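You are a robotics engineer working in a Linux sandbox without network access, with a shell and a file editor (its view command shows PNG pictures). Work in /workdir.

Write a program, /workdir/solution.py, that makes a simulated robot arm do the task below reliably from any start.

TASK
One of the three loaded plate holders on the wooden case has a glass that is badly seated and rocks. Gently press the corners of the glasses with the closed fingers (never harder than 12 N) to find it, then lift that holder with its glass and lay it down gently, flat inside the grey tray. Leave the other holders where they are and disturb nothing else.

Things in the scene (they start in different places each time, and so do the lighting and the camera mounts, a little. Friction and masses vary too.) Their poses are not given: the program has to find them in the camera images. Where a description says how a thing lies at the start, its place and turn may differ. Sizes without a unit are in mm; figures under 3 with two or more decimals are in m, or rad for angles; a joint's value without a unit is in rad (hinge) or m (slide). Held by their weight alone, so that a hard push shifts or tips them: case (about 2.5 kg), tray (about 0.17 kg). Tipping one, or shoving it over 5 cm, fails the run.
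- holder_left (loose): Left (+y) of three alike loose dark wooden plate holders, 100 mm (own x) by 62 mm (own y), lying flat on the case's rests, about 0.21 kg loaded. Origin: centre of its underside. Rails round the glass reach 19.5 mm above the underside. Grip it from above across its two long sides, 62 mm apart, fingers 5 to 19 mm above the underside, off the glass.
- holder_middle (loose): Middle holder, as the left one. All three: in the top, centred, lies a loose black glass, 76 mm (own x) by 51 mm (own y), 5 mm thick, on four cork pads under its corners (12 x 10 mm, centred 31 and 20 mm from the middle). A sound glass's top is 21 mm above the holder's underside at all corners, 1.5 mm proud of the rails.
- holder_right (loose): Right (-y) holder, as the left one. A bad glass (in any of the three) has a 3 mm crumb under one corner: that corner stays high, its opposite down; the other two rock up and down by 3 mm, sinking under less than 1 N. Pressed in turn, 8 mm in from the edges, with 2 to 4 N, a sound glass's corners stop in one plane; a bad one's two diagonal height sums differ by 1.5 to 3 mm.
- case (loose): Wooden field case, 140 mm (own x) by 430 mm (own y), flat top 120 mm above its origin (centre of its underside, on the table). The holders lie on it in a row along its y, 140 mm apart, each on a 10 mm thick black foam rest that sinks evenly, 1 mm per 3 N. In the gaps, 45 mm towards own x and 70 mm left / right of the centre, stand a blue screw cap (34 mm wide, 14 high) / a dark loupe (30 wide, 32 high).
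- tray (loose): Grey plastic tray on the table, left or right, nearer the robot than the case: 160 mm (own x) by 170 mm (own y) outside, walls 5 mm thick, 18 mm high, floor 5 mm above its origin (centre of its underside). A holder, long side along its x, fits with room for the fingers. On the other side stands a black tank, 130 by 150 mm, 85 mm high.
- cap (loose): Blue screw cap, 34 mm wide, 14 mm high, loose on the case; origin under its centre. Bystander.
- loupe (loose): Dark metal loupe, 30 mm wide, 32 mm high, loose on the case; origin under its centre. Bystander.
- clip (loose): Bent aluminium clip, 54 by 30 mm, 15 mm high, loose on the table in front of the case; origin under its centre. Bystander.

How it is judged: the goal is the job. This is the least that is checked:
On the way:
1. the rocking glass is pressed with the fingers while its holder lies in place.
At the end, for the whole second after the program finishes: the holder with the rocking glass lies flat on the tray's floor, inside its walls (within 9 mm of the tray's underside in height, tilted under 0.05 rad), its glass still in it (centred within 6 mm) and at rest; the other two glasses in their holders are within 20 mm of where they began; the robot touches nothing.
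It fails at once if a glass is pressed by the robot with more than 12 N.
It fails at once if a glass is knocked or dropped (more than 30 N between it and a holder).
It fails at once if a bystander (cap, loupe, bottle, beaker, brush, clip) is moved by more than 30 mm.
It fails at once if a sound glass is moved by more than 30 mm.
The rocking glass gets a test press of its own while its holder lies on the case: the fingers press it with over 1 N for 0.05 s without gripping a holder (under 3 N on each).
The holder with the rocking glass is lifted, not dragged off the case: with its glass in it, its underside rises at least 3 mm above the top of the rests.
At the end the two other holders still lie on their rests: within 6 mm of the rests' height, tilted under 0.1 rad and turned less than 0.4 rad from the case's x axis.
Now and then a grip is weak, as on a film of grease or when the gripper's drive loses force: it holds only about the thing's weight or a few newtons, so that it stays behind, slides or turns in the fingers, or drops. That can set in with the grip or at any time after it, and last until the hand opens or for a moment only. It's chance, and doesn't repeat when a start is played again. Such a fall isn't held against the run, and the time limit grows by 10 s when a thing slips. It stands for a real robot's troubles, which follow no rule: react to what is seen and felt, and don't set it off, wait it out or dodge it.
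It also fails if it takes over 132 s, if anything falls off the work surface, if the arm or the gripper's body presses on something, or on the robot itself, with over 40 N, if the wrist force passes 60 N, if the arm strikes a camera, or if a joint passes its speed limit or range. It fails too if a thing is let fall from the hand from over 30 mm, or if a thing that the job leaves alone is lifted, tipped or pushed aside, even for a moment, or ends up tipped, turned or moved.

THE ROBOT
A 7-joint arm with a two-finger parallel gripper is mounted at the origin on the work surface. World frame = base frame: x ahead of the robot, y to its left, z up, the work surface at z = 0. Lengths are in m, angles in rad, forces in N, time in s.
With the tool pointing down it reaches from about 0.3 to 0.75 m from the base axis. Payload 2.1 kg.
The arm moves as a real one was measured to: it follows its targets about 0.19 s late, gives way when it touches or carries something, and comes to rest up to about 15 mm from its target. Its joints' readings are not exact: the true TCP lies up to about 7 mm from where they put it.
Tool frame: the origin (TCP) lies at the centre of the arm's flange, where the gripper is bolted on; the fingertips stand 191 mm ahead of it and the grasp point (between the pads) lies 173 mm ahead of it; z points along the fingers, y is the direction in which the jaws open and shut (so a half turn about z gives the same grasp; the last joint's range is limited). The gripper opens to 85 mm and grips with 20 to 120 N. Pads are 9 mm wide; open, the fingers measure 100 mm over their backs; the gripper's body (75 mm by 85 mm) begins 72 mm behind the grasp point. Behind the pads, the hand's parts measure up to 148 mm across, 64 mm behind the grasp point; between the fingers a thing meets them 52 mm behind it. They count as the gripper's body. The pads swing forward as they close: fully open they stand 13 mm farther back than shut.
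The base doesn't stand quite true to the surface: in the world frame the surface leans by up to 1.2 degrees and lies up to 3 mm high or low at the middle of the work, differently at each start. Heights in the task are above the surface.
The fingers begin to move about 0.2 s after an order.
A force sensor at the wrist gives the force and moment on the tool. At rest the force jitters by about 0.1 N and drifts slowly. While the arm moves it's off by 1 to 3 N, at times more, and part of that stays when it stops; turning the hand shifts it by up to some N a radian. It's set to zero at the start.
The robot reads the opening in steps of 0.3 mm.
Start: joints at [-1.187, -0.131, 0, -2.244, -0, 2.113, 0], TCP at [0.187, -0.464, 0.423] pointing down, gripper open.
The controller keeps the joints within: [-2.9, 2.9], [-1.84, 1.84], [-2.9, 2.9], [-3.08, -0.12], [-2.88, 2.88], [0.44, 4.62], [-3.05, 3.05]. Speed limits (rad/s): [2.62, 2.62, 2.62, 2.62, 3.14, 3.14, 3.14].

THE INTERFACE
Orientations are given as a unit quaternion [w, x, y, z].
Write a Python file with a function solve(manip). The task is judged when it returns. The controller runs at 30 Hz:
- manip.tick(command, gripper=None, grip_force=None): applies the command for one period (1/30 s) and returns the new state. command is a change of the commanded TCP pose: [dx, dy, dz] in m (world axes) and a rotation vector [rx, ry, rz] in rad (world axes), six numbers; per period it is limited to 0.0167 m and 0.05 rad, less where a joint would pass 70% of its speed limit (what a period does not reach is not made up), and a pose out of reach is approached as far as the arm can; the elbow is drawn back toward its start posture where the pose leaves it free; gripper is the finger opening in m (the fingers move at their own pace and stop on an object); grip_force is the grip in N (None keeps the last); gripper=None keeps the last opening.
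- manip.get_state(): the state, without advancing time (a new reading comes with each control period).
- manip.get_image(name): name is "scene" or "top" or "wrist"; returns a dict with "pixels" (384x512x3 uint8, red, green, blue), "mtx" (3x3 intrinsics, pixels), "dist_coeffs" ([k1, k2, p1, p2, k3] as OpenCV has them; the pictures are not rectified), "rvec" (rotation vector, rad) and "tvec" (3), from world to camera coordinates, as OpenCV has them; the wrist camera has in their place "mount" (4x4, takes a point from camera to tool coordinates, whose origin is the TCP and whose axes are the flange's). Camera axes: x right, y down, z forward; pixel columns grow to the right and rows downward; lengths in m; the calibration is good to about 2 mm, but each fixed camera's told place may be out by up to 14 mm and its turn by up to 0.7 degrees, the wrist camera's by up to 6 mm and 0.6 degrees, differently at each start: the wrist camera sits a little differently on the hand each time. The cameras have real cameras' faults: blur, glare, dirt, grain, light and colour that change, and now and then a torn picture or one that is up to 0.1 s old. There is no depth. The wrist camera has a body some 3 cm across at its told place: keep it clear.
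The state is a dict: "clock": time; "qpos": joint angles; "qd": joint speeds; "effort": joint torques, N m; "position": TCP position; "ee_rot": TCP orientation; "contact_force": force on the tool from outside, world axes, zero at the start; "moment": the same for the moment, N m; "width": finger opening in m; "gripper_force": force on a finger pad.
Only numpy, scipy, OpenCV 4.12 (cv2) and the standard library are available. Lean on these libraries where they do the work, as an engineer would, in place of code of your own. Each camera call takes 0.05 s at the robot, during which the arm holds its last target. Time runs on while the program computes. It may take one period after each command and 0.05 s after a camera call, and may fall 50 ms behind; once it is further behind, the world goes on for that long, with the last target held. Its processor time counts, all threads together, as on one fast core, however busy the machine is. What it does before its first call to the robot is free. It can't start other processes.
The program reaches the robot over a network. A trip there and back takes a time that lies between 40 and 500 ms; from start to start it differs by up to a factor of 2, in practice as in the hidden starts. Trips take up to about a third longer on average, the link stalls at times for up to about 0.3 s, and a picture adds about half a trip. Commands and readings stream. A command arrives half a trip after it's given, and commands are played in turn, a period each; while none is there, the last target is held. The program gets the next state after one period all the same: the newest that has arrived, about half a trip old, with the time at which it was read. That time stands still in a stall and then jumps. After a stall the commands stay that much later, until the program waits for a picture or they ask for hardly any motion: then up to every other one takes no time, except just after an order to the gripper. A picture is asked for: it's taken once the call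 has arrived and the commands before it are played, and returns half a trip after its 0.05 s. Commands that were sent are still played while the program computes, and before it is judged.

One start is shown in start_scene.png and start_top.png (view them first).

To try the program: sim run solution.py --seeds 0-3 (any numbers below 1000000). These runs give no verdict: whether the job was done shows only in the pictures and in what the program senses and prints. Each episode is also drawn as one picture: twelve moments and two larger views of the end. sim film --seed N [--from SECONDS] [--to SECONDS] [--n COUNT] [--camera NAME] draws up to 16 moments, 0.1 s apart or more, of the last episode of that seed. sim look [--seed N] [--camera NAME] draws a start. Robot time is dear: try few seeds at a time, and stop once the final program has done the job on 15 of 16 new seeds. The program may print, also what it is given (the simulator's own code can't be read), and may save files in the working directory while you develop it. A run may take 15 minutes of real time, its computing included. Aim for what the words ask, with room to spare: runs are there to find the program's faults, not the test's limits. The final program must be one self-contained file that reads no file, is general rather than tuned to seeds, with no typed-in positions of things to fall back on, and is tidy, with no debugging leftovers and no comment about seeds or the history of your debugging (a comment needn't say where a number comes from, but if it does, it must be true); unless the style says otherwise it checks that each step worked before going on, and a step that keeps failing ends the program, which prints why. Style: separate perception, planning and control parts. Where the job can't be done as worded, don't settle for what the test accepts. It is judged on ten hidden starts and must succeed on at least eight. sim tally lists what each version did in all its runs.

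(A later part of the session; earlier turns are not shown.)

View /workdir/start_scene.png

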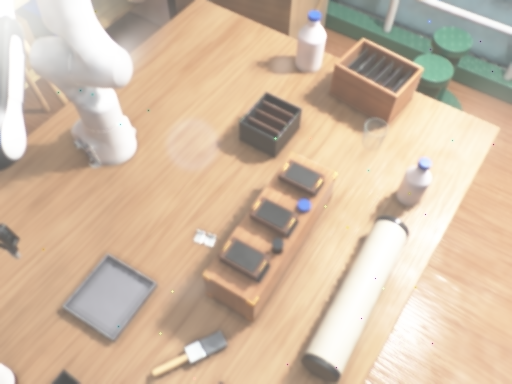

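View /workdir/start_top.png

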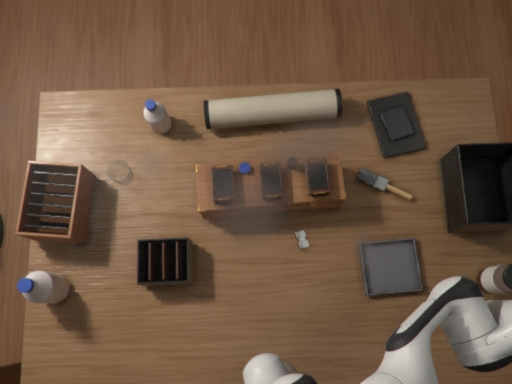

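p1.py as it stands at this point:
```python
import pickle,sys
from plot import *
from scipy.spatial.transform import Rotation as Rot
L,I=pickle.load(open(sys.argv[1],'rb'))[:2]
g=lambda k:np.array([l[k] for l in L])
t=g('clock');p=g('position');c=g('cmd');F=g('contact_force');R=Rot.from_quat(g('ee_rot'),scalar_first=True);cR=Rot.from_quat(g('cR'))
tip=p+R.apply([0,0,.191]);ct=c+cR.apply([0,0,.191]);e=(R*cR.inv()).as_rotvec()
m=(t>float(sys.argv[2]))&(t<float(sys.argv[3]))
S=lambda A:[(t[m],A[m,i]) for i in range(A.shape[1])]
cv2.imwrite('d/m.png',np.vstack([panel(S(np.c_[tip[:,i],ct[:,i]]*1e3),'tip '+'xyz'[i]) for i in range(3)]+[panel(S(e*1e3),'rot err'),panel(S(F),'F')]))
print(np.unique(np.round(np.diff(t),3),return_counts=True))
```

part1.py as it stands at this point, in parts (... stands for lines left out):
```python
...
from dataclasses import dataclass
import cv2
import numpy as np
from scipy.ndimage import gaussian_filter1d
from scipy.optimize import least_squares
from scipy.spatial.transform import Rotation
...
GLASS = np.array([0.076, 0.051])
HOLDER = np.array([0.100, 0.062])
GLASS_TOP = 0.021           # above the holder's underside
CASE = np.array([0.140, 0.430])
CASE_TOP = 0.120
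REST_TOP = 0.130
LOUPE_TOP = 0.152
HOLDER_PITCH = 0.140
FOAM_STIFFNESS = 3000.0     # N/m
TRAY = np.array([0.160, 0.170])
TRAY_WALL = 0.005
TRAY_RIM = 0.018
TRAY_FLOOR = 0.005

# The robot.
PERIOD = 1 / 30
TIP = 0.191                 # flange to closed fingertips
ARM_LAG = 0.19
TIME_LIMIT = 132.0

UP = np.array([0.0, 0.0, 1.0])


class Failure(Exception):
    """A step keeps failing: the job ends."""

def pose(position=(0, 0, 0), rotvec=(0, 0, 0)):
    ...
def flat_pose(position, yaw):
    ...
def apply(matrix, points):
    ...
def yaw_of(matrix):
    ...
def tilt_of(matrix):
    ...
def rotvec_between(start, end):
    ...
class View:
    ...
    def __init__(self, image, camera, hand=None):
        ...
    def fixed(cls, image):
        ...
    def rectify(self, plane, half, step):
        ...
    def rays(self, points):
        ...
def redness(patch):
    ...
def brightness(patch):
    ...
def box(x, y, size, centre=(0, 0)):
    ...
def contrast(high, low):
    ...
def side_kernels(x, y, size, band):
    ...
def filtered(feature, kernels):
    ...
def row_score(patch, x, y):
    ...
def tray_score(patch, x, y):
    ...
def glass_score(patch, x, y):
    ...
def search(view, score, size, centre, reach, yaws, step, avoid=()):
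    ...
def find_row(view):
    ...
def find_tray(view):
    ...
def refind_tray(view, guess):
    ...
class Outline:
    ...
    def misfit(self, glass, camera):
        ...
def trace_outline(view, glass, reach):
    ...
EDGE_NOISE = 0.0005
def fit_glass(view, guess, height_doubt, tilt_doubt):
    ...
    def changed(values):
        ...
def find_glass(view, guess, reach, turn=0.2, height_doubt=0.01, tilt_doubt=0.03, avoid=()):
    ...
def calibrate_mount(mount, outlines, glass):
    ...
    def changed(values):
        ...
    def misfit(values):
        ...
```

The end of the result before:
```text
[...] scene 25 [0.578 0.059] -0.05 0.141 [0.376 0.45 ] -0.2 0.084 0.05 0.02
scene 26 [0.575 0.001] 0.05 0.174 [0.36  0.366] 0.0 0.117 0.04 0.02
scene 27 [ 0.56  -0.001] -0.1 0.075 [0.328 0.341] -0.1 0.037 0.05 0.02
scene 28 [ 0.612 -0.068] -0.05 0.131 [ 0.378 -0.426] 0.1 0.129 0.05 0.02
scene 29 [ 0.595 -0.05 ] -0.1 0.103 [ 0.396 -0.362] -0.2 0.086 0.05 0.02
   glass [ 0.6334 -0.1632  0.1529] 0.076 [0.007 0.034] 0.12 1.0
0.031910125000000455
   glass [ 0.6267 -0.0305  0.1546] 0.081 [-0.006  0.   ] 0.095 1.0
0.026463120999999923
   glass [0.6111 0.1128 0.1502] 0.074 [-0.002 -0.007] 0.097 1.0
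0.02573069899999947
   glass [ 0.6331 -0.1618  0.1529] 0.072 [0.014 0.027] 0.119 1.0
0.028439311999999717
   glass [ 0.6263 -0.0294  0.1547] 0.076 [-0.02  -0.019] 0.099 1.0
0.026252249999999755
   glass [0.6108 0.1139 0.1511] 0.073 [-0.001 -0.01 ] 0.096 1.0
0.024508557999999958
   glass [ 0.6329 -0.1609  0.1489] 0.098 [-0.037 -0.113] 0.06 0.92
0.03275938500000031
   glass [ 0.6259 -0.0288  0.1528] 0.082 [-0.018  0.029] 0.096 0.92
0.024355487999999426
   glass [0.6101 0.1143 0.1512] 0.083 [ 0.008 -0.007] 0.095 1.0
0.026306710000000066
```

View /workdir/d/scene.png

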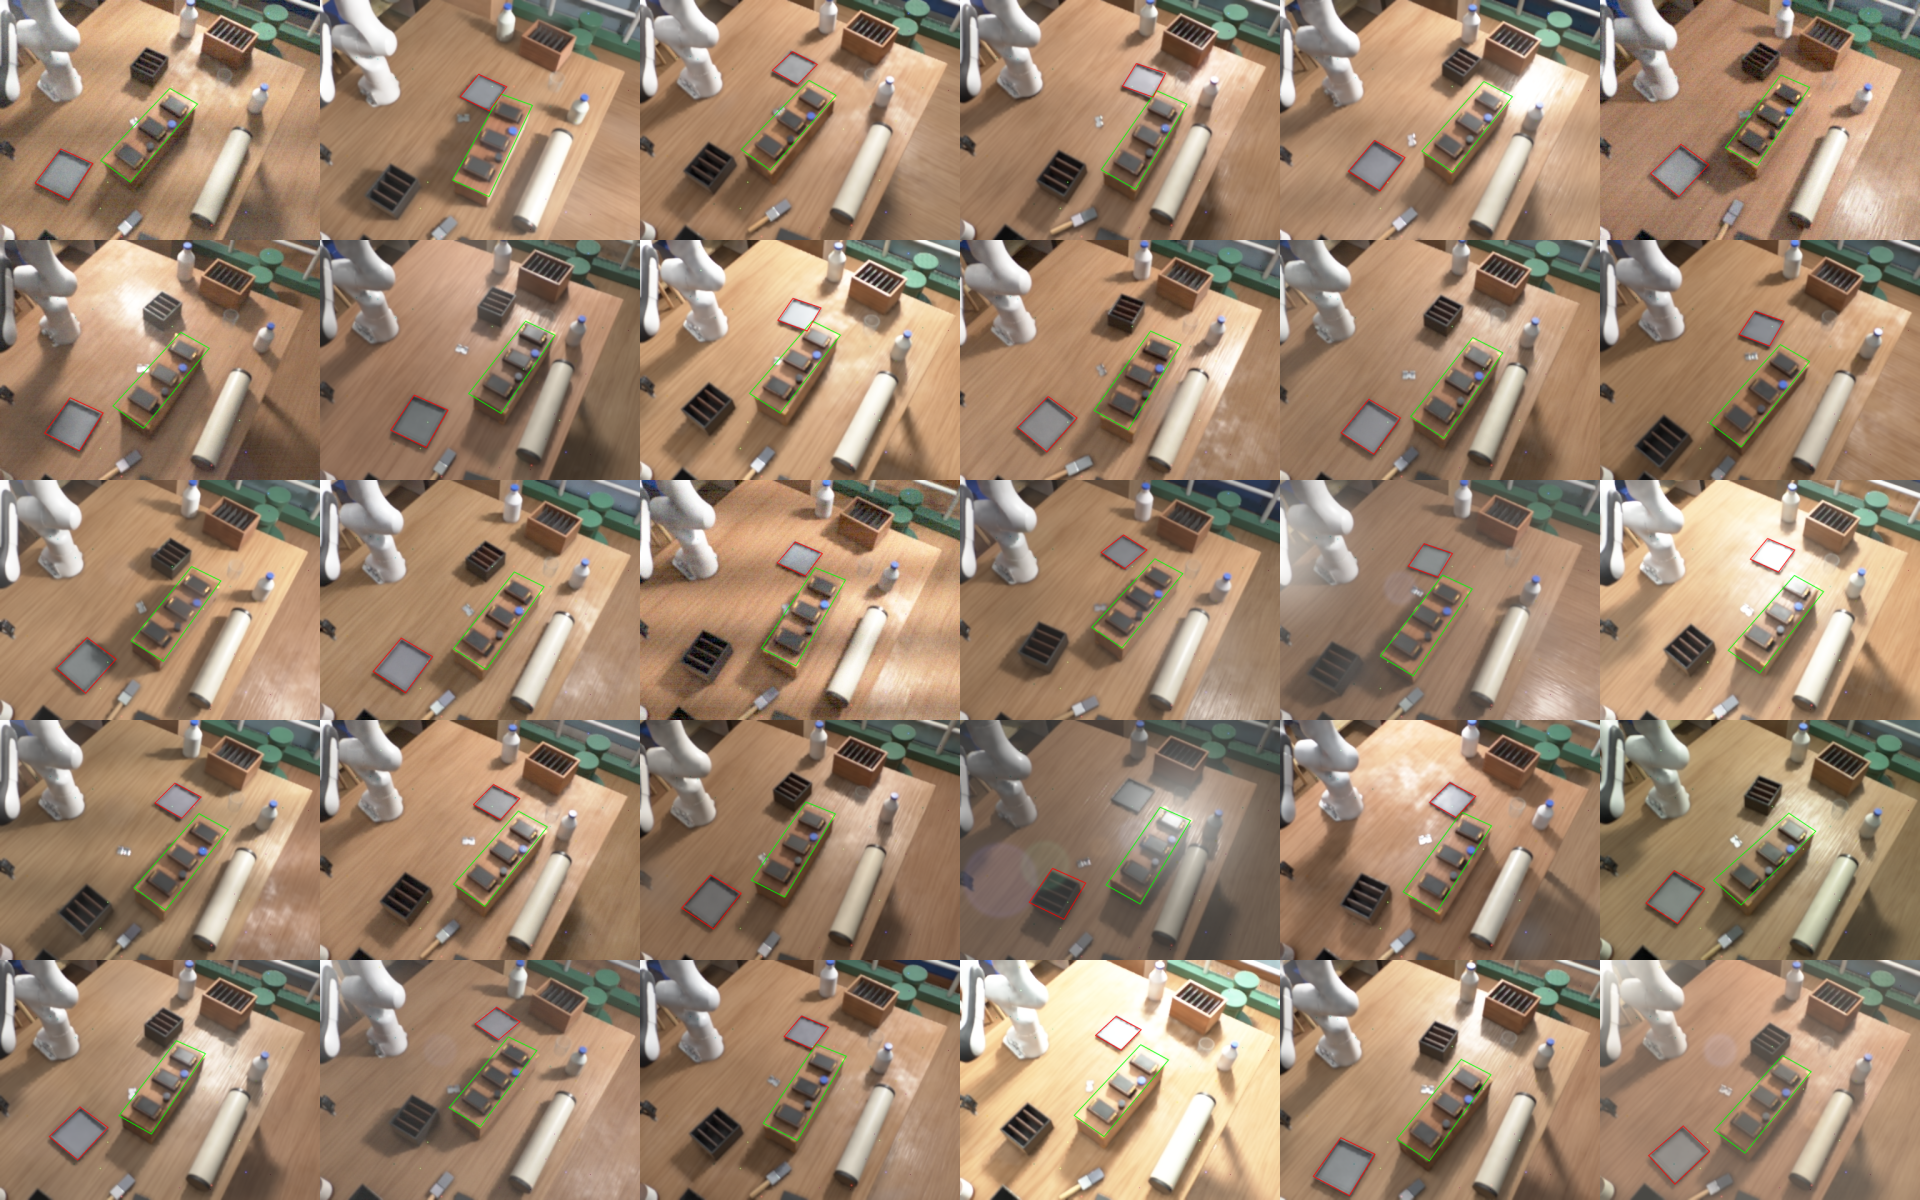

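```bash
cd /workdir; cat > part2.py <<'E'

# =========================================================================== control

# The hand's frame lies at the closed fingertips, z up the fingers, y across the jaws.
FLANGE_TO_HAND = pose((0, 0, TIP), (np.pi, 0, 0))
HAND_TO_FLANGE = np.linalg.inv(FLANGE_TO_HAND)
OPEN = 0.085


def ease(share):
    share = np.clip(share, 0, 1)
    return share * share * (3 - 2 * share)


def shifted(matrix, shift):
    return pose(shift) @ matrix


class Arm:
    """Moves the hand. Readings come late, so every move is bounded before it is sent."""

    def __init__(self, manip):
        self.manip = manip
        self.states = [manip.get_state()]
        self.target = self.hand
        self.trips = []

    @property
    def state(self):
        return self.states[-1]

    @property
    def clock(self):
        return self.state["clock"]

    @property
    def hand(self):
        turn = Rotation.from_quat(self.state["ee_rot"], scalar_first=True)
        return pose(self.state["position"], turn.as_rotvec()) @ FLANGE_TO_HAND

    @property
    def delay(self):
        """From giving a command to reading its effect."""
        return np.median(self.trips) + ARM_LAG

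    @property
    def sag(self):
        """How far the hand stands above its target."""
        return self.hand[2, 3] - self.target[2, 3]

    def lift_force(self, count=4):
        return np.median([state["contact_force"][2] for state in self.states[-count:]])

    def still(self):
        recent = self.states[-4:]
        spread = np.ptp([state["position"] for state in recent], axis=0).max()
        return recent[-1]["clock"] - recent[0]["clock"] > 2 * PERIOD and spread < 0.00015

    def step(self, target=None, **gripper):
        target = self.target if target is None else target
        old, new = self.target @ HAND_TO_FLANGE, target @ HAND_TO_FLANGE
        command = np.r_[new[:3, 3] - old[:3, 3], rotvec_between(old, new)]
        self.states.append(self.manip.tick(command, **gripper))
        self.target = target

    def hold(self, seconds):
        for _ in range(round(seconds / PERIOD)):
            self.step()

    def settle(self):
        """Wait until the readings show the end of the commands sent."""
        start = self.clock
        while self.clock < start + self.delay or not (self.still() or self.clock > start + 2.5):
            self.step()

    def move(self, *goals, speed=0.3, stop=None):
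        """Pass smoothly by the goals, corners rounded; False if stop() ended the move."""
        legs, begin, previous = [], 0.0, self.target
        for goal in goals:
            shift, turn = goal[:3, 3] - previous[:3, 3], rotvec_between(previous, goal)
            length, angle = np.linalg.norm(shift), np.linalg.norm(turn)
            duration = max(1.5 * length / speed, 1.8 * length ** 0.5, 1.2 * angle, 0.2)
            if legs:
                begin -= 0.4 * min(duration, legs[-1][1])
            legs.append((begin, duration, shift, turn))
            begin, previous = begin + duration, goal
        start = self.target
        for time in np.arange(PERIOD, begin + PERIOD, PERIOD):
            target = start.copy()
            for leg_begin, duration, shift, turn in legs:
                share = ease((time - leg_begin) / duration)
                target[:3, 3] += share * shift
                target[:3, :3] = Rotation.from_rotvec(share * turn).as_matrix() @ target[:3, :3]
            self.step(target)
            if stop and stop():
                return False
        return True

    def travel(self, goal, height, **options):
        """Go to goal: up to height first, then across, then down."""
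        height = max(height, goal[2, 3])
        goals = [shifted(goal, (height - goal[2, 3]) * UP)]
        if self.target[2, 3] < height - 0.001:
            goals.insert(0, shifted(self.target, (height - self.target[2, 3]) * UP))
        if goal[2, 3] < height - 0.001:
            goals.append(goal)
        return self.move(*goals, **options)

    def centre(self, point, tolerance):
        """Bring the hand over a point; returns the sideways error that is left."""
        for tries_left in (2, 1, 0):
            self.settle()
            error = np.r_[(point - self.hand[:3, 3])[:2], 0]
            if np.linalg.norm(error) < tolerance or not tries_left:
                return error
            self.move(shifted(self.target, error))

    def lower(self, depth, speed, force_limit, sideways=np.zeros(3)):
        """Lower the target by depth, or until the upward force passes a limit, and settle."""
        start = self.target
        for time in np.arange(PERIOD, depth / speed + PERIOD, PERIOD):
            self.step(shifted(start, ease(time / 0.3) * sideways - min(speed * time, depth) * UP))
            if self.lift_force(3) > force_limit:
                break
        self.settle()

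    def touch(self, gap, speed, force, sideways=np.zeros(3)):
        """From rest, press with about force on what lies about gap below.

        Returns the force reached, or None if nothing is met. Contact has to show both in the
        force and in the arm giving way, as the force alone shifts while the arm moves.
        """
        free_force, free_sag = self.lift_force(), self.sag
        depth = gap + force / ARM_STIFFNESS
        for _ in range(5):
            self.lower(depth, speed, free_force + 0.7 * force, sideways)
            self.hold(2 * PERIOD)
            felt, given = self.lift_force(6) - free_force, self.sag - free_sag
            if (felt > 0.65 * force and given > 0.002) or given > 2 * force / ARM_STIFFNESS:
                return felt
            depth = max((force - max(felt, 0)) / ARM_STIFFNESS, 0.003)
            sideways = np.zeros(3)
        return None

    def set_fingers(self, width, force=None):
        """Order an opening and wait until the fingers have stopped; returns the opening."""
        start = self.clock
        self.step(gripper=width, grip_force=force)
        while self.clock < start + 3:
            self.step()
            spread = np.ptp([state["width"] for state in self.states[-6:]])
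            if self.clock > start + self.delay + 0.3 and spread < 0.0004:
                break
        return self.state["width"]

    def picture(self, name):
        asked = self.clock
        image = self.manip.get_image(name)
        self.states.append(self.manip.get_state())
        self.trips.append(np.clip((self.clock - asked - 0.05) / 1.5, 0.04, 0.5))
        return image

    def wrist_picture(self):
        """A picture taken with the hand at rest, and the hand's pose."""
        self.hold(0.45)
        for _ in range(3):
            image = self.picture("wrist")
            if np.abs(self.state["qd"]).max() < 0.02:
                break
        return image, self.hand


# ========================================================================== planning

PRESS_FORCE = 3.2
PRESS_INSET = 0.008
CORNERS = np.array([(1, 1), (1, -1), (-1, -1), (-1, 1)])
SOUND_TWIST = 0.0008        # a glass whose diagonal sums differ by less is sound
BAD_TWIST = 0.0014          # one whose sums differ by more rocks; in between it is pressed again
GRIP_FORCE = 50.0
FINGER_HEIGHT = 0.0065      # fingertips above the holder's underside when gripping
FINGER_SETBACK = 0.0055     # how far the fingertips stand back when open to a holder's width
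GRIP_DEPTH = GLASS_TOP - FINGER_HEIGHT + FINGER_SETBACK
CLEAR_HEIGHT = LOUPE_TOP + 0.04
LEVEL_TILT = 0.14           # a rocking glass in a level holder looks tilted by less than this


def viewpoint(thing, height, turn=0.0):
    """A hand pose, height above a thing, that shows it clear of the fingers."""
    return flat_pose(thing[:3, 3], yaw_of(thing) + turn) @ pose((0.055, 0, height))


def levelled(glass):
    """The pose of a glass, made level unless its holder is plainly tilted."""
    return glass if tilt_of(glass) > LEVEL_TILT else flat_pose(glass[:3, 3], yaw_of(glass))


def twist(points):
    """How much the two diagonals' height sums differ, the common slope taken out."""
    signs = CORNERS.prod(axis=1)
    terms = np.column_stack([np.ones(4), points[:, :2] - points[:, :2].mean(axis=0), signs / 4])
    return abs(np.linalg.solve(terms, points[:, 2])[3])


def inside_tray(glass, tray):
    corners = apply(np.linalg.inv(tray) @ glass, np.column_stack([CORNERS * HOLDER / 2, np.zeros(4)]))
    return np.all(np.abs(corners[:, :2]) < TRAY / 2 - TRAY_WALL + 0.003)


class Job:
    """The steps of the task. A holder is known by the pose of its glass's top."""

    def __init__(self, manip):
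        self.arm = Arm(manip)
        self.mount = None           # wrist camera in the hand's frame
        self.tray = None
        self.glasses = []
        self.touched = False        # whether a touch has tied the camera's heights to the arm's

    def report(self, text):
        print(f"{self.arm.clock:6.1f} s  {text}")

    def run(self):
        self.survey()
        index = self.find_rocking_glass()
        self.move_to_tray(self.glasses.pop(index))

    # ---- looking

    def wrist_view(self):
        image, hand = self.arm.wrist_picture()
        if self.mount is None:
            self.mount = HAND_TO_FLANGE @ np.asarray(image["mount"])
        return View(image, hand @ self.mount, hand)

    def look_at_glass(self, guess, height=0.05, turn=0.0, reach=0.025, **options):
        """The pose and outline of a glass from close above, or None; a poor view is varied."""
        for shift in ((0, 0, 0), (0.01, 0.03, 0.02), (0.01, -0.03, 0.04)):
            self.arm.travel(viewpoint(guess, height, turn) @ pose(shift), CLEAR_HEIGHT)
            found = find_glass(self.wrist_view(), guess, reach, **options)
            if found:
                return found
        return None

    def see_glass(self, guess, **options):
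        found = self.look_at_glass(guess, **options)
        if not found:
            raise Failure("a glass cannot be made out from close above")
        return found

    def survey(self):
        """Find the tray and the row of holders, and calibrate the wrist camera."""
        views = [View.fixed(self.arm.picture(name)) for name in ("top", "scene")]
        self.arm.step(gripper=0.0)
        row, score = max(map(find_row, views), key=lambda found: found[1])
        if score < 0.04:
            raise Failure("the holders are not seen")

        for guess, _ in sorted(map(find_tray, views), key=lambda found: -found[1]):
            self.arm.travel(viewpoint(guess, 0.24), CLEAR_HEIGHT)
            tray_view = self.wrist_view()
            tray, score = refind_tray(tray_view, guess)
            print('   tray', np.round(guess[:3, 3], 4), np.round(tray[:3, 3], 4), score)  #DBG
            if score > 0.04:
                break
        else:
            raise Failure("the tray is not seen")

        side = np.sign(tray[1, 3] - row[1, 3])
        guesses = [row @ pose((0, side * place, 0)) for place in (HOLDER_PITCH, 0, -HOLDER_PITCH)]
        first = self.calibrate(guesses[0])
        shift = first[:3, 3] - guesses[0][:3, 3]
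        self.glasses = [first] + [shifted(guess, shift) for guess in guesses[1:]]
        tray_view.camera = tray_view.hand @ self.mount
        self.tray, _ = refind_tray(tray_view, tray)
        self.report(f"tray at {self.tray[:2, 3].round(3)}, first holder at {first[:2, 3].round(3)}")

    def calibrate(self, glass):
        """Look at one glass with the hand turned three ways; returns its pose."""
        for _ in range(2):
            outlines = []
            for height, turn, reach in ((0.09, -1.0, 0.05), (0.06, 1.0, 0.025), (0.05, 0.0, 0.025)):
                seen, outline = self.see_glass(glass, height=height, turn=turn, reach=reach)
                glass = levelled(seen)
                outlines.append(outline)
            mount, glass, misfit = calibrate_mount(self.mount, outlines, glass)
            print('   calib', np.round((mount - self.mount)[:3, 3] * 1e3, 1), np.round(rotvec_between(self.mount, mount), 4), misfit, glass[:3, 3])  #DBG
            if misfit < 0.001:
                self.mount = mount
                return levelled(glass)
        raise Failure("the wrist camera's views of a glass do not agree")

    # ---- pressing

    def press(self, point, yaw, gap):
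        """Press the glass at point; returns where the unloaded surface is."""
        arm = self.arm
        for _ in range(3):
            arm.travel(flat_pose(point + gap * UP, yaw), point[2] + gap + 0.014)
            error = arm.centre(point, 0.004)
            force = arm.touch(arm.hand[2, 3] - point[2], 0.011, PRESS_FORCE, error)
            if force is None:
                raise Failure("no glass is felt where one was seen")
            surface = arm.hand[:3, 3] + force / FOAM_STIFFNESS * UP
            print('   press', arm.clock, np.round(error * 1e3, 1), np.round((surface - point) * 1e3, 2), round(force, 2), round(arm.sag * 1e3, 1))  #DBG
            if np.linalg.norm((surface - point)[:2]) < 0.005:
                return surface
        raise Failure("the fingers keep missing a corner")

    def feel_glass(self, glass):
        """Press the four corners; returns the twist and the glass's pose at the height felt."""
        spots = apply(glass, np.column_stack([CORNERS * (GLASS / 2 - PRESS_INSET), np.zeros(4)]))
        felt = []
        for spot in spots:
            if felt:
                spot[2] = np.mean(felt, axis=0)[2]
            gap = 0.007 if felt else 0.009 if self.touched else 0.016
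            felt.append(self.press(spot, yaw_of(glass), gap))
        rise = (np.median(felt, axis=0)[2] - glass[2, 3]) * UP
        if not self.touched:
            self.mount, self.touched = shifted(self.mount, rise), True
        return twist(np.array(felt)), shifted(glass, rise)

    def find_rocking_glass(self):
        """Test the glasses in turn until one rocks; returns its index."""
        twists = [[] for _ in self.glasses]

        def rocks(index):
            glass = self.glasses[index]
            if self.touched:
                glass = self.see_glass(glass)[0]
            value, self.glasses[index] = self.feel_glass(flat_pose(glass[:3, 3], yaw_of(glass)))
            twists[index].append(value)
            self.report(f"glass {index + 1}: diagonals differ by {value * 1000:.2f} mm")
            return value > BAD_TWIST or (len(twists[index]) > 1 and min(twists[index]) > SOUND_TWIST)

        for index in range(len(twists)):
            if rocks(index) or (twists[index][0] > SOUND_TWIST and rocks(index)):
                return index
        for index in np.argsort([-np.mean(values) for values in twists]):
            if rocks(index):
                return index
        raise Failure("none of the glasses is felt to rock")

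    # ---- carrying

    def holding(self):
        return abs(self.arm.state["width"] - HOLDER[1]) < 0.005

    def glass_in_hand(self, expected):
        """The pose of the held glass in the hand's frame, or None if it is not there."""
        for _ in range(2):
            view = self.wrist_view()
            found = find_glass(view, view.hand @ expected, 0.012, tilt_doubt=0.3)
            if found and self.holding():
                return np.linalg.inv(view.hand) @ found[0]
        return None

    def let_go(self):
        self.arm.set_fingers(OPEN)
        self.arm.move(shifted(self.arm.target, 0.05 * UP))

    def pick_up(self, glass):
        """Grip a holder and lift it a little; returns its glass's pose in the hand, or None."""
        arm = self.arm
        grip = glass @ pose(-GRIP_DEPTH * UP)
        hover = GRIP_DEPTH + 0.004
        arm.travel(shifted(grip, hover * UP), glass[2, 3] + 0.03)
        error = arm.centre(grip[:3, 3], 0.003)
        free_force = arm.lift_force()
        for _ in range(2):
            arm.lower(arm.hand[2, 3] - grip[2, 3], 0.025, free_force + 3, error)
            error = np.zeros(3)
            if arm.hand[2, 3] - grip[2, 3] < 0.0015 or arm.lift_force() > free_force + 3:
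                break
        print('   grip', np.round((arm.hand - grip)[:3, 3] * 1e3, 1), arm.lift_force() - free_force)  #DBG
        if arm.hand[2, 3] - grip[2, 3] > 0.005:
            self.report("the fingers cannot get down beside the holder")
            self.let_go()
            return None

        arm.set_fingers(0.0, GRIP_FORCE)
        before = self.glass_in_hand(np.linalg.inv(arm.hand) @ glass)
        if before is not None:
            down, height = arm.target, arm.hand[2, 3]
            arm.move(shifted(down, 0.012 * UP))
            arm.settle()
            arm.move(shifted(arm.target, (height + TRIAL_LIFT - arm.hand[2, 3]) * UP))
            after = self.glass_in_hand(before)
            if after is not None:
                print('   lift', arm.hand[2, 3] - height, arm.lift_force(1) - free_force, np.round((after - before)[:3, 3] * 1e3, 1), rotvec_between(before, after).round(3), arm.state['gripper_force'], arm.state['width'])  #DBG
                slide = np.linalg.norm((after - before)[:3, 3])
                if slide < 0.003 and np.linalg.norm(rotvec_between(before, after)) < LEVEL_TILT:
                    return after
            arm.move(down)
        self.report("the grip does not hold: letting go to grip again")
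        self.let_go()
        return None

    def carry(self, held):
        """Bring the held holder over the tray and set it down; False if it is lost."""
        arm = self.arm
        resting = shifted(self.tray, (TRAY_FLOOR + GLASS_TOP - TRAY_RIM) * UP)
        gap = 0.04

        def hover(held):
            return shifted(resting, gap * UP) @ np.linalg.inv(levelled(held))

        if not arm.travel(hover(held), LOUPE_TOP + 0.025, stop=lambda: not self.holding()):
            return False
        now_held = self.glass_in_hand(held)
        if not self.holding():
            return False
        if now_held is not None:
            print('   held', np.round((now_held - held)[:3, 3] * 1e3, 1), rotvec_between(held, now_held).round(3))  #DBG
            held = now_held
        if np.linalg.norm((hover(held) - arm.target)[:3]) > 0.05:
            arm.move(hover(held))
        error = arm.centre(hover(held)[:3, 3], 0.008)
        gap = (arm.hand @ held)[2, 3] - resting[2, 3]
        if arm.touch(gap + 0.005, 0.018, SET_DOWN_FORCE, error) is None and self.holding():
            raise Failure("the tray's floor is not felt")
        print('   down', ((arm.hand @ held) - resting)[:3, 3], arm.sag)  #DBG
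        return self.holding()

    def find_lost_holder(self, place):
        """Search the table and the case round the place where the holder was lost."""
        self.arm.travel(viewpoint(flat_pose((*place[:2], 0), 0), 0.27), CLEAR_HEIGHT)
        view = self.wrist_view()
        level = self.glasses[0][2, 3] - REST_TOP
        candidates = [search(view, glass_score, GLASS + 0.012, (*place[:2], level + height), (0.15, 0.15),
                             np.arange(-np.pi / 2, np.pi / 2, 0.1), 0.002, self.glasses)
                      for height in (TRAY_FLOOR, CASE_TOP)]
        for guess, _ in sorted(candidates, key=lambda found: -found[1]):
            found = self.look_at_glass(guess, tilt_doubt=0.2, avoid=self.glasses)
            if found:
                return levelled(found[0])
        raise Failure("the holder fell and is not found with its glass in it")

    def move_to_tray(self, glass):
        arm = self.arm
        for _ in range(5):
            arm.travel(viewpoint(glass, 0.05), glass[2, 3] + 0.05)
            arm.step(gripper=OPEN)
            found = self.look_at_glass(glass, tilt_doubt=0.1, avoid=self.glasses)
            glass = levelled(found[0]) if found else self.find_lost_holder(glass[:3, 3])
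            if inside_tray(glass, self.tray) and tilt_of(glass) < LEVEL_TILT:
                self.report("the holder lies flat in the tray")
                return
            held = self.pick_up(glass)
            if held is not None:
                if not self.carry(held):
                    self.report("the holder has slipped from the fingers")
                glass = flat_pose((arm.hand @ held)[:3, 3], yaw_of(arm.hand))
                self.let_go()
        raise Failure("the holder keeps slipping")


def solve(manip):
    job = Job(manip)
    try:
        job.run()
    except Failure as failure:
        job.report(f"giving up: {failure}")
E
python3 - <<'E'
s=open('part1.py').read()+open('part2.py').read()
s=s.replace("ARM_LAG = 0.19\n","ARM_LAG = 0.19\nARM_STIFFNESS = 450.0       # N/m, pressing down\n")
s=s.replace("GRIP_FORCE = 50.0\n","GRIP_FORCE = 50.0\nSET_DOWN_FORCE = 4.0\nTRIAL_LIFT = 0.007          # short enough for the fingers to stay on the sides if they slide\n")
open('work.py','w').write(s)
E
cat > mk.sh <<'E'
# dev.py = work.py + recorder ; solution.py = work.py without debug prints
grep -v '#DBG' work.py > solution.py
cat work.py - > dev.py <<'F'

import pickle, builtins, hashlib
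_solve = solve
class Rec:
    def __init__(s, m): s.m=m; s.L=[]; s.I=[]; st=m.get_state(); s.p=st['position'].copy(); s.R=Rotation.from_quat(st['ee_rot'],scalar_first=True)
    def get_state(s): return s.m.get_state()
    def tick(s,c,**k):
        st=s.m.tick(c,**k); s.p=s.p+c[:3]; s.R=Rotation.from_rotvec(c[3:])*s.R; s.L.append(dict(st,cmd=s.p,cR=s.R.as_quat())); return st
    def get_image(s,n):
        im=s.m.get_image(n); s.I.append((im,s.m.get_state())); return im
def solve(m):
    r=Rec(m)
    try: _solve(r)
    finally:
        name=hashlib.md5(r.I[0][0]['tvec'].tobytes()).hexdigest()[:5]; print('log',name)
        pickle.dump((r.L,r.I),open(f'/workdir/d/r_{name}.pkl','wb'))
F
E
sh mk.sh; sim run dev.py --seeds 1-2
```

```text
seed 1: ran (78.21 s, 0.17 s of it while the program computed)
  peaks (forces smoothed over 0.04 s; joint_speed as a share of its limit): {'wrist_N': 6.36, 'joint_speed': 0.36}
  printed:
       tray [0.396 0.27  0.018] [0.42  0.246 0.018] 0.19294834
       glass [0.6039 0.1131 0.1526] 0.076 [ 0.005 -0.002] 0.111 1.0
       glass [0.6089 0.1191 0.1537] 0.083 [-0.014  0.006] 0.106 0.88
       glass [0.6082 0.1155 0.1528] 0.077 [ 0.002 -0.001] 0.117 0.96
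       calib [-2.9  1.6 -1.3] [0.0063 0.0016 0.0031] 0.0002302484305701548 [0.60444528 0.11795981 0.15174231]
      15.3 s  tray at [0.417 0.252], first holder at [0.604 0.118]
       press 21.6917 [0.1 2.1 0. ] [-4.33 -0.64  1.51] 3.5 8.2
       press 26.2667 [-2.  -0.8  0. ] [-3.97 -0.23 -0.08] 2.45 5.9
       press 30.7083 [-1.4  0.2  0. ] [-0.29 -0.37  0.7 ] 3.88 4.0
       press 34.225 [-0.6 -0.3  0. ] [-1.03 -1.27  0.53] 2.44 6.8
      34.2 s  glass 1: diagonals differ by 0.02 mm
       glass [ 0.6229 -0.0248  0.1548] 0.082 [-0.009 -0.004] 0.106 1.0
       press 40.8583 [-1.6 -2.3  0. ] [-0.14  0.22  0.77] 3.73 4.2
       press 45.5083 [-0.2  0.5  0. ] [-1.67  1.31 -1.94] 3.0 8.3
       press 48.8417 [-3.6 -1.6  0. ] [ 1.35  0.41 -0.64] 3.1 2.6
       press 53.325 [-1.4  0.4  0. ] [-3.61 -0.39 -0.48] 2.39 6.4
      53.3 s  glass 2: diagonals differ by 1.95 mm
       glass [ 0.6226 -0.0257  0.1551] 0.085 [-0.033 -0.043] 0.11 1.0
       grip [-5.   0.1 -0.1] -0.15262172733926077
       glass [ 0.6227 -0.026   0.1546] 0.065 [-0.065  0.103] 0.081 0.75
       glass [ 0.624  -0.0265  0.1596] 0.07 [-0.03   0.001] 0.077 0.92
       lift 0.005143041264847714 -2.2474889473650785 [-0.3 -0.4 -0.1] [0.105 0.036 0.01 ] 54.248638226490584 0.059213999999999996
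       glass [0.4148 0.2509 0.0574] 0.025 [-0.05   0.013] 0.062 0.88
       held [ 0.7  0.  -1.1] [-0.007 -0.039  0.018]
       down [ 0.00149485 -0.00153351  0.005624  ] 0.010581521762581161
       glass [0.4189 0.2505 0.0317] 0.024 [-0.023 -0.035] 0.093 1.0
      76.6 s  the holder lies flat in the tray
    log 43688
seed 2: ran (69.6 s, 0.17 s of it while the program computed)
  peaks (forces smoothed over 0.04 s; joint_speed as a share of its limit): {'wrist_N': 6.43, 'joint_speed': 0.36}
  printed:
       tray [0.318 0.324 0.018] [0.315  0.3241 0.018 ] 0.15983802
       glass [0.5343 0.1122 0.1541] -0.102 [-0.003  0.018] 0.109 1.0
       glass [0.5312 0.1215 0.1552] -0.092 [ 0.038 -0.027] 0.115 1.0
       glass [0.5348 0.1181 0.1547] -0.101 [ 0.033 -0.   ] 0.122 1.0
       calib [-4.1 -2.2 -0.5] [-0.0015  0.0049 -0.0005] 0.00019007331779464717 [0.52960251 0.11586074 0.15401573]
      14.6 s  tray at [0.309 0.321], first holder at [0.53  0.116]
       press 18.5 [-0.8  1.3  0. ] [-0.1  -1.48  2.23] 3.13 7.7
       press 21.9833 [-2.7  1.2  0. ] [-1.88  0.13 -0.3 ] 2.49 5.8
       press 25.0583 [-2.8  1.8  0. ] [ 0.32 -1.58 -0.51] 2.7 3.8
       press 28.5417 [2.2 1.  0. ] [-2.04 -1.99  0.08] 2.83 5.3
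      28.5 s  glass 1: diagonals differ by 0.14 mm
       glass [ 0.5122 -0.0239  0.1552] -0.102 [0.028 0.003] 0.105 1.0
       press 33.8833 [-2.2  2.2  0. ] [0.9  0.71 2.02] 3.59 5.3
       press 38.95 [-3.1  0.1  0. ] [-2.68  0.39 -2.67] 3.21 7.6
       press 43.1083 [-2.4 -0.8  0. ] [-0.75  0.22 -2.09] 3.4 6.3
       press 46.775 [-2.8  0.7  0. ] [-2.45 -1.38 -1.  ] 2.54 6.3
      46.8 s  glass 2: diagonals differ by 2.02 mm
       glass [ 0.5124 -0.0249  0.1558] -0.098 [ 0.021 -0.01 ] 0.094 1.0
       grip [-1.5  0.4  0.3] -0.07114016275181537
       glass [ 0.5109 -0.0261  0.1553] -0.121 [-0.014  0.011] 0.101 0.88
       glass [ 0.5136 -0.0258  0.1596] -0.108 [-0.037  0.001] 0.102 0.92
       lift 0.005492705436477757 -2.0635648148691677 [ 0.6  0.2 -1.2] [ 0.011 -0.012  0.013] 54.461740576371085 0.059213999999999996
       glass [0.3065 0.3191 0.0597] -0.032 [-0.01  -0.015] 0.086 1.0
       held [ 0.  -0.1  0.2] [0.012 0.007 0.003]
       down [ 0.00053299 -0.001008    0.00749007] 0.009246718070099726
       glass [0.312  0.3216 0.0338] -0.029 [ 0.028 -0.003] 0.102 1.0
      68.1 s  the holder lies flat in the tray
    log 4883e
seed 1 drawn, picture: /workdir/pics/film_5_1.png
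seed 2 drawn, picture: /workdir/pics/film_5_2.png
2 run
```

View /workdir/pics/film_5_1.png

```bash
cd /workdir; python3 p1.py d/r_43688.pkl 15 78; cat > ims.py <<'E'
import pickle,cv2,numpy as np,sys
L,I=pickle.load(open(f'd/r_{sys.argv[1]}.pkl','rb'))
o=[]
for im,s in I[int(sys.argv[2]):][:12]:
    b=im['pixels'][...,::-1].copy();cv2.putText(b,f"{s['clock']:.1f}",(5,15),0,.5,(0,255,0));o.append(b)
while len(o)%3:o.append(o[0]*0)
cv2.imwrite('d/m2.png',np.vstack([np.hstack(o[i:i+3]) for i in range(0,len(o),3)]))
E
python3 ims.py 43688 2
```

View /workdir/d/m.png

View /workdir/d/m2.png

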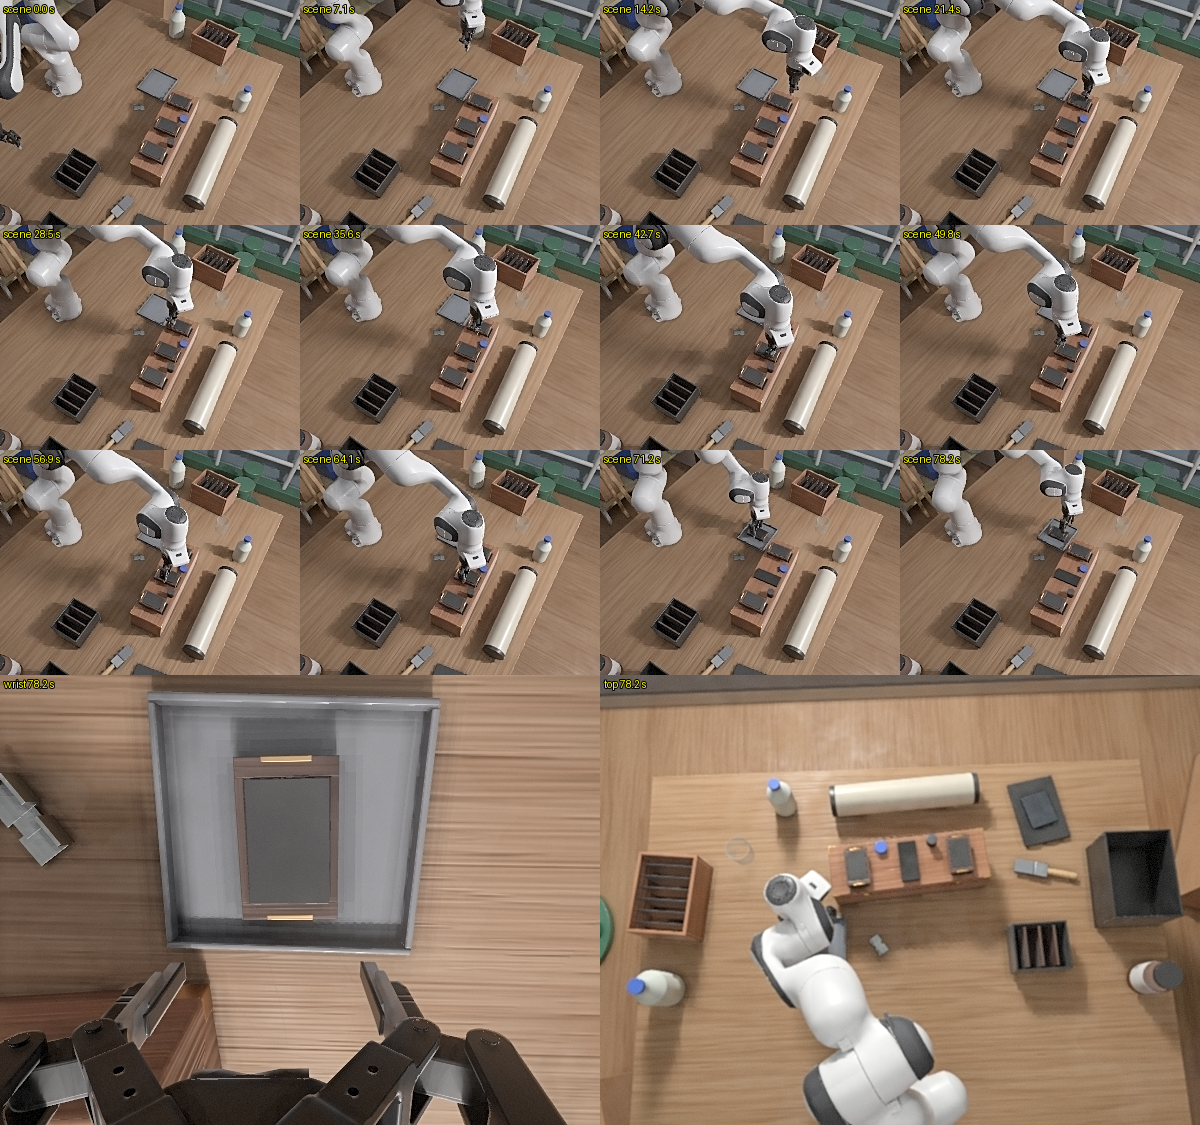

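```text
(array([0.   , 0.008, 0.017, 0.025, 0.033, 0.042, 0.05 , 0.058, 0.067,
       0.075, 0.083, 0.092, 0.1  , 0.108, 0.117, 0.133, 0.142, 0.683,
       0.7  , 0.708, 0.725, 0.758, 0.775, 1.292]), array([  54,   60,  111,  183, 1360,   94,   55,   43,   27,   16,    9,
          7,    3,    9,    4,    1,    1,    2,    1,    2,    1,    1,
          1,    1]))
```

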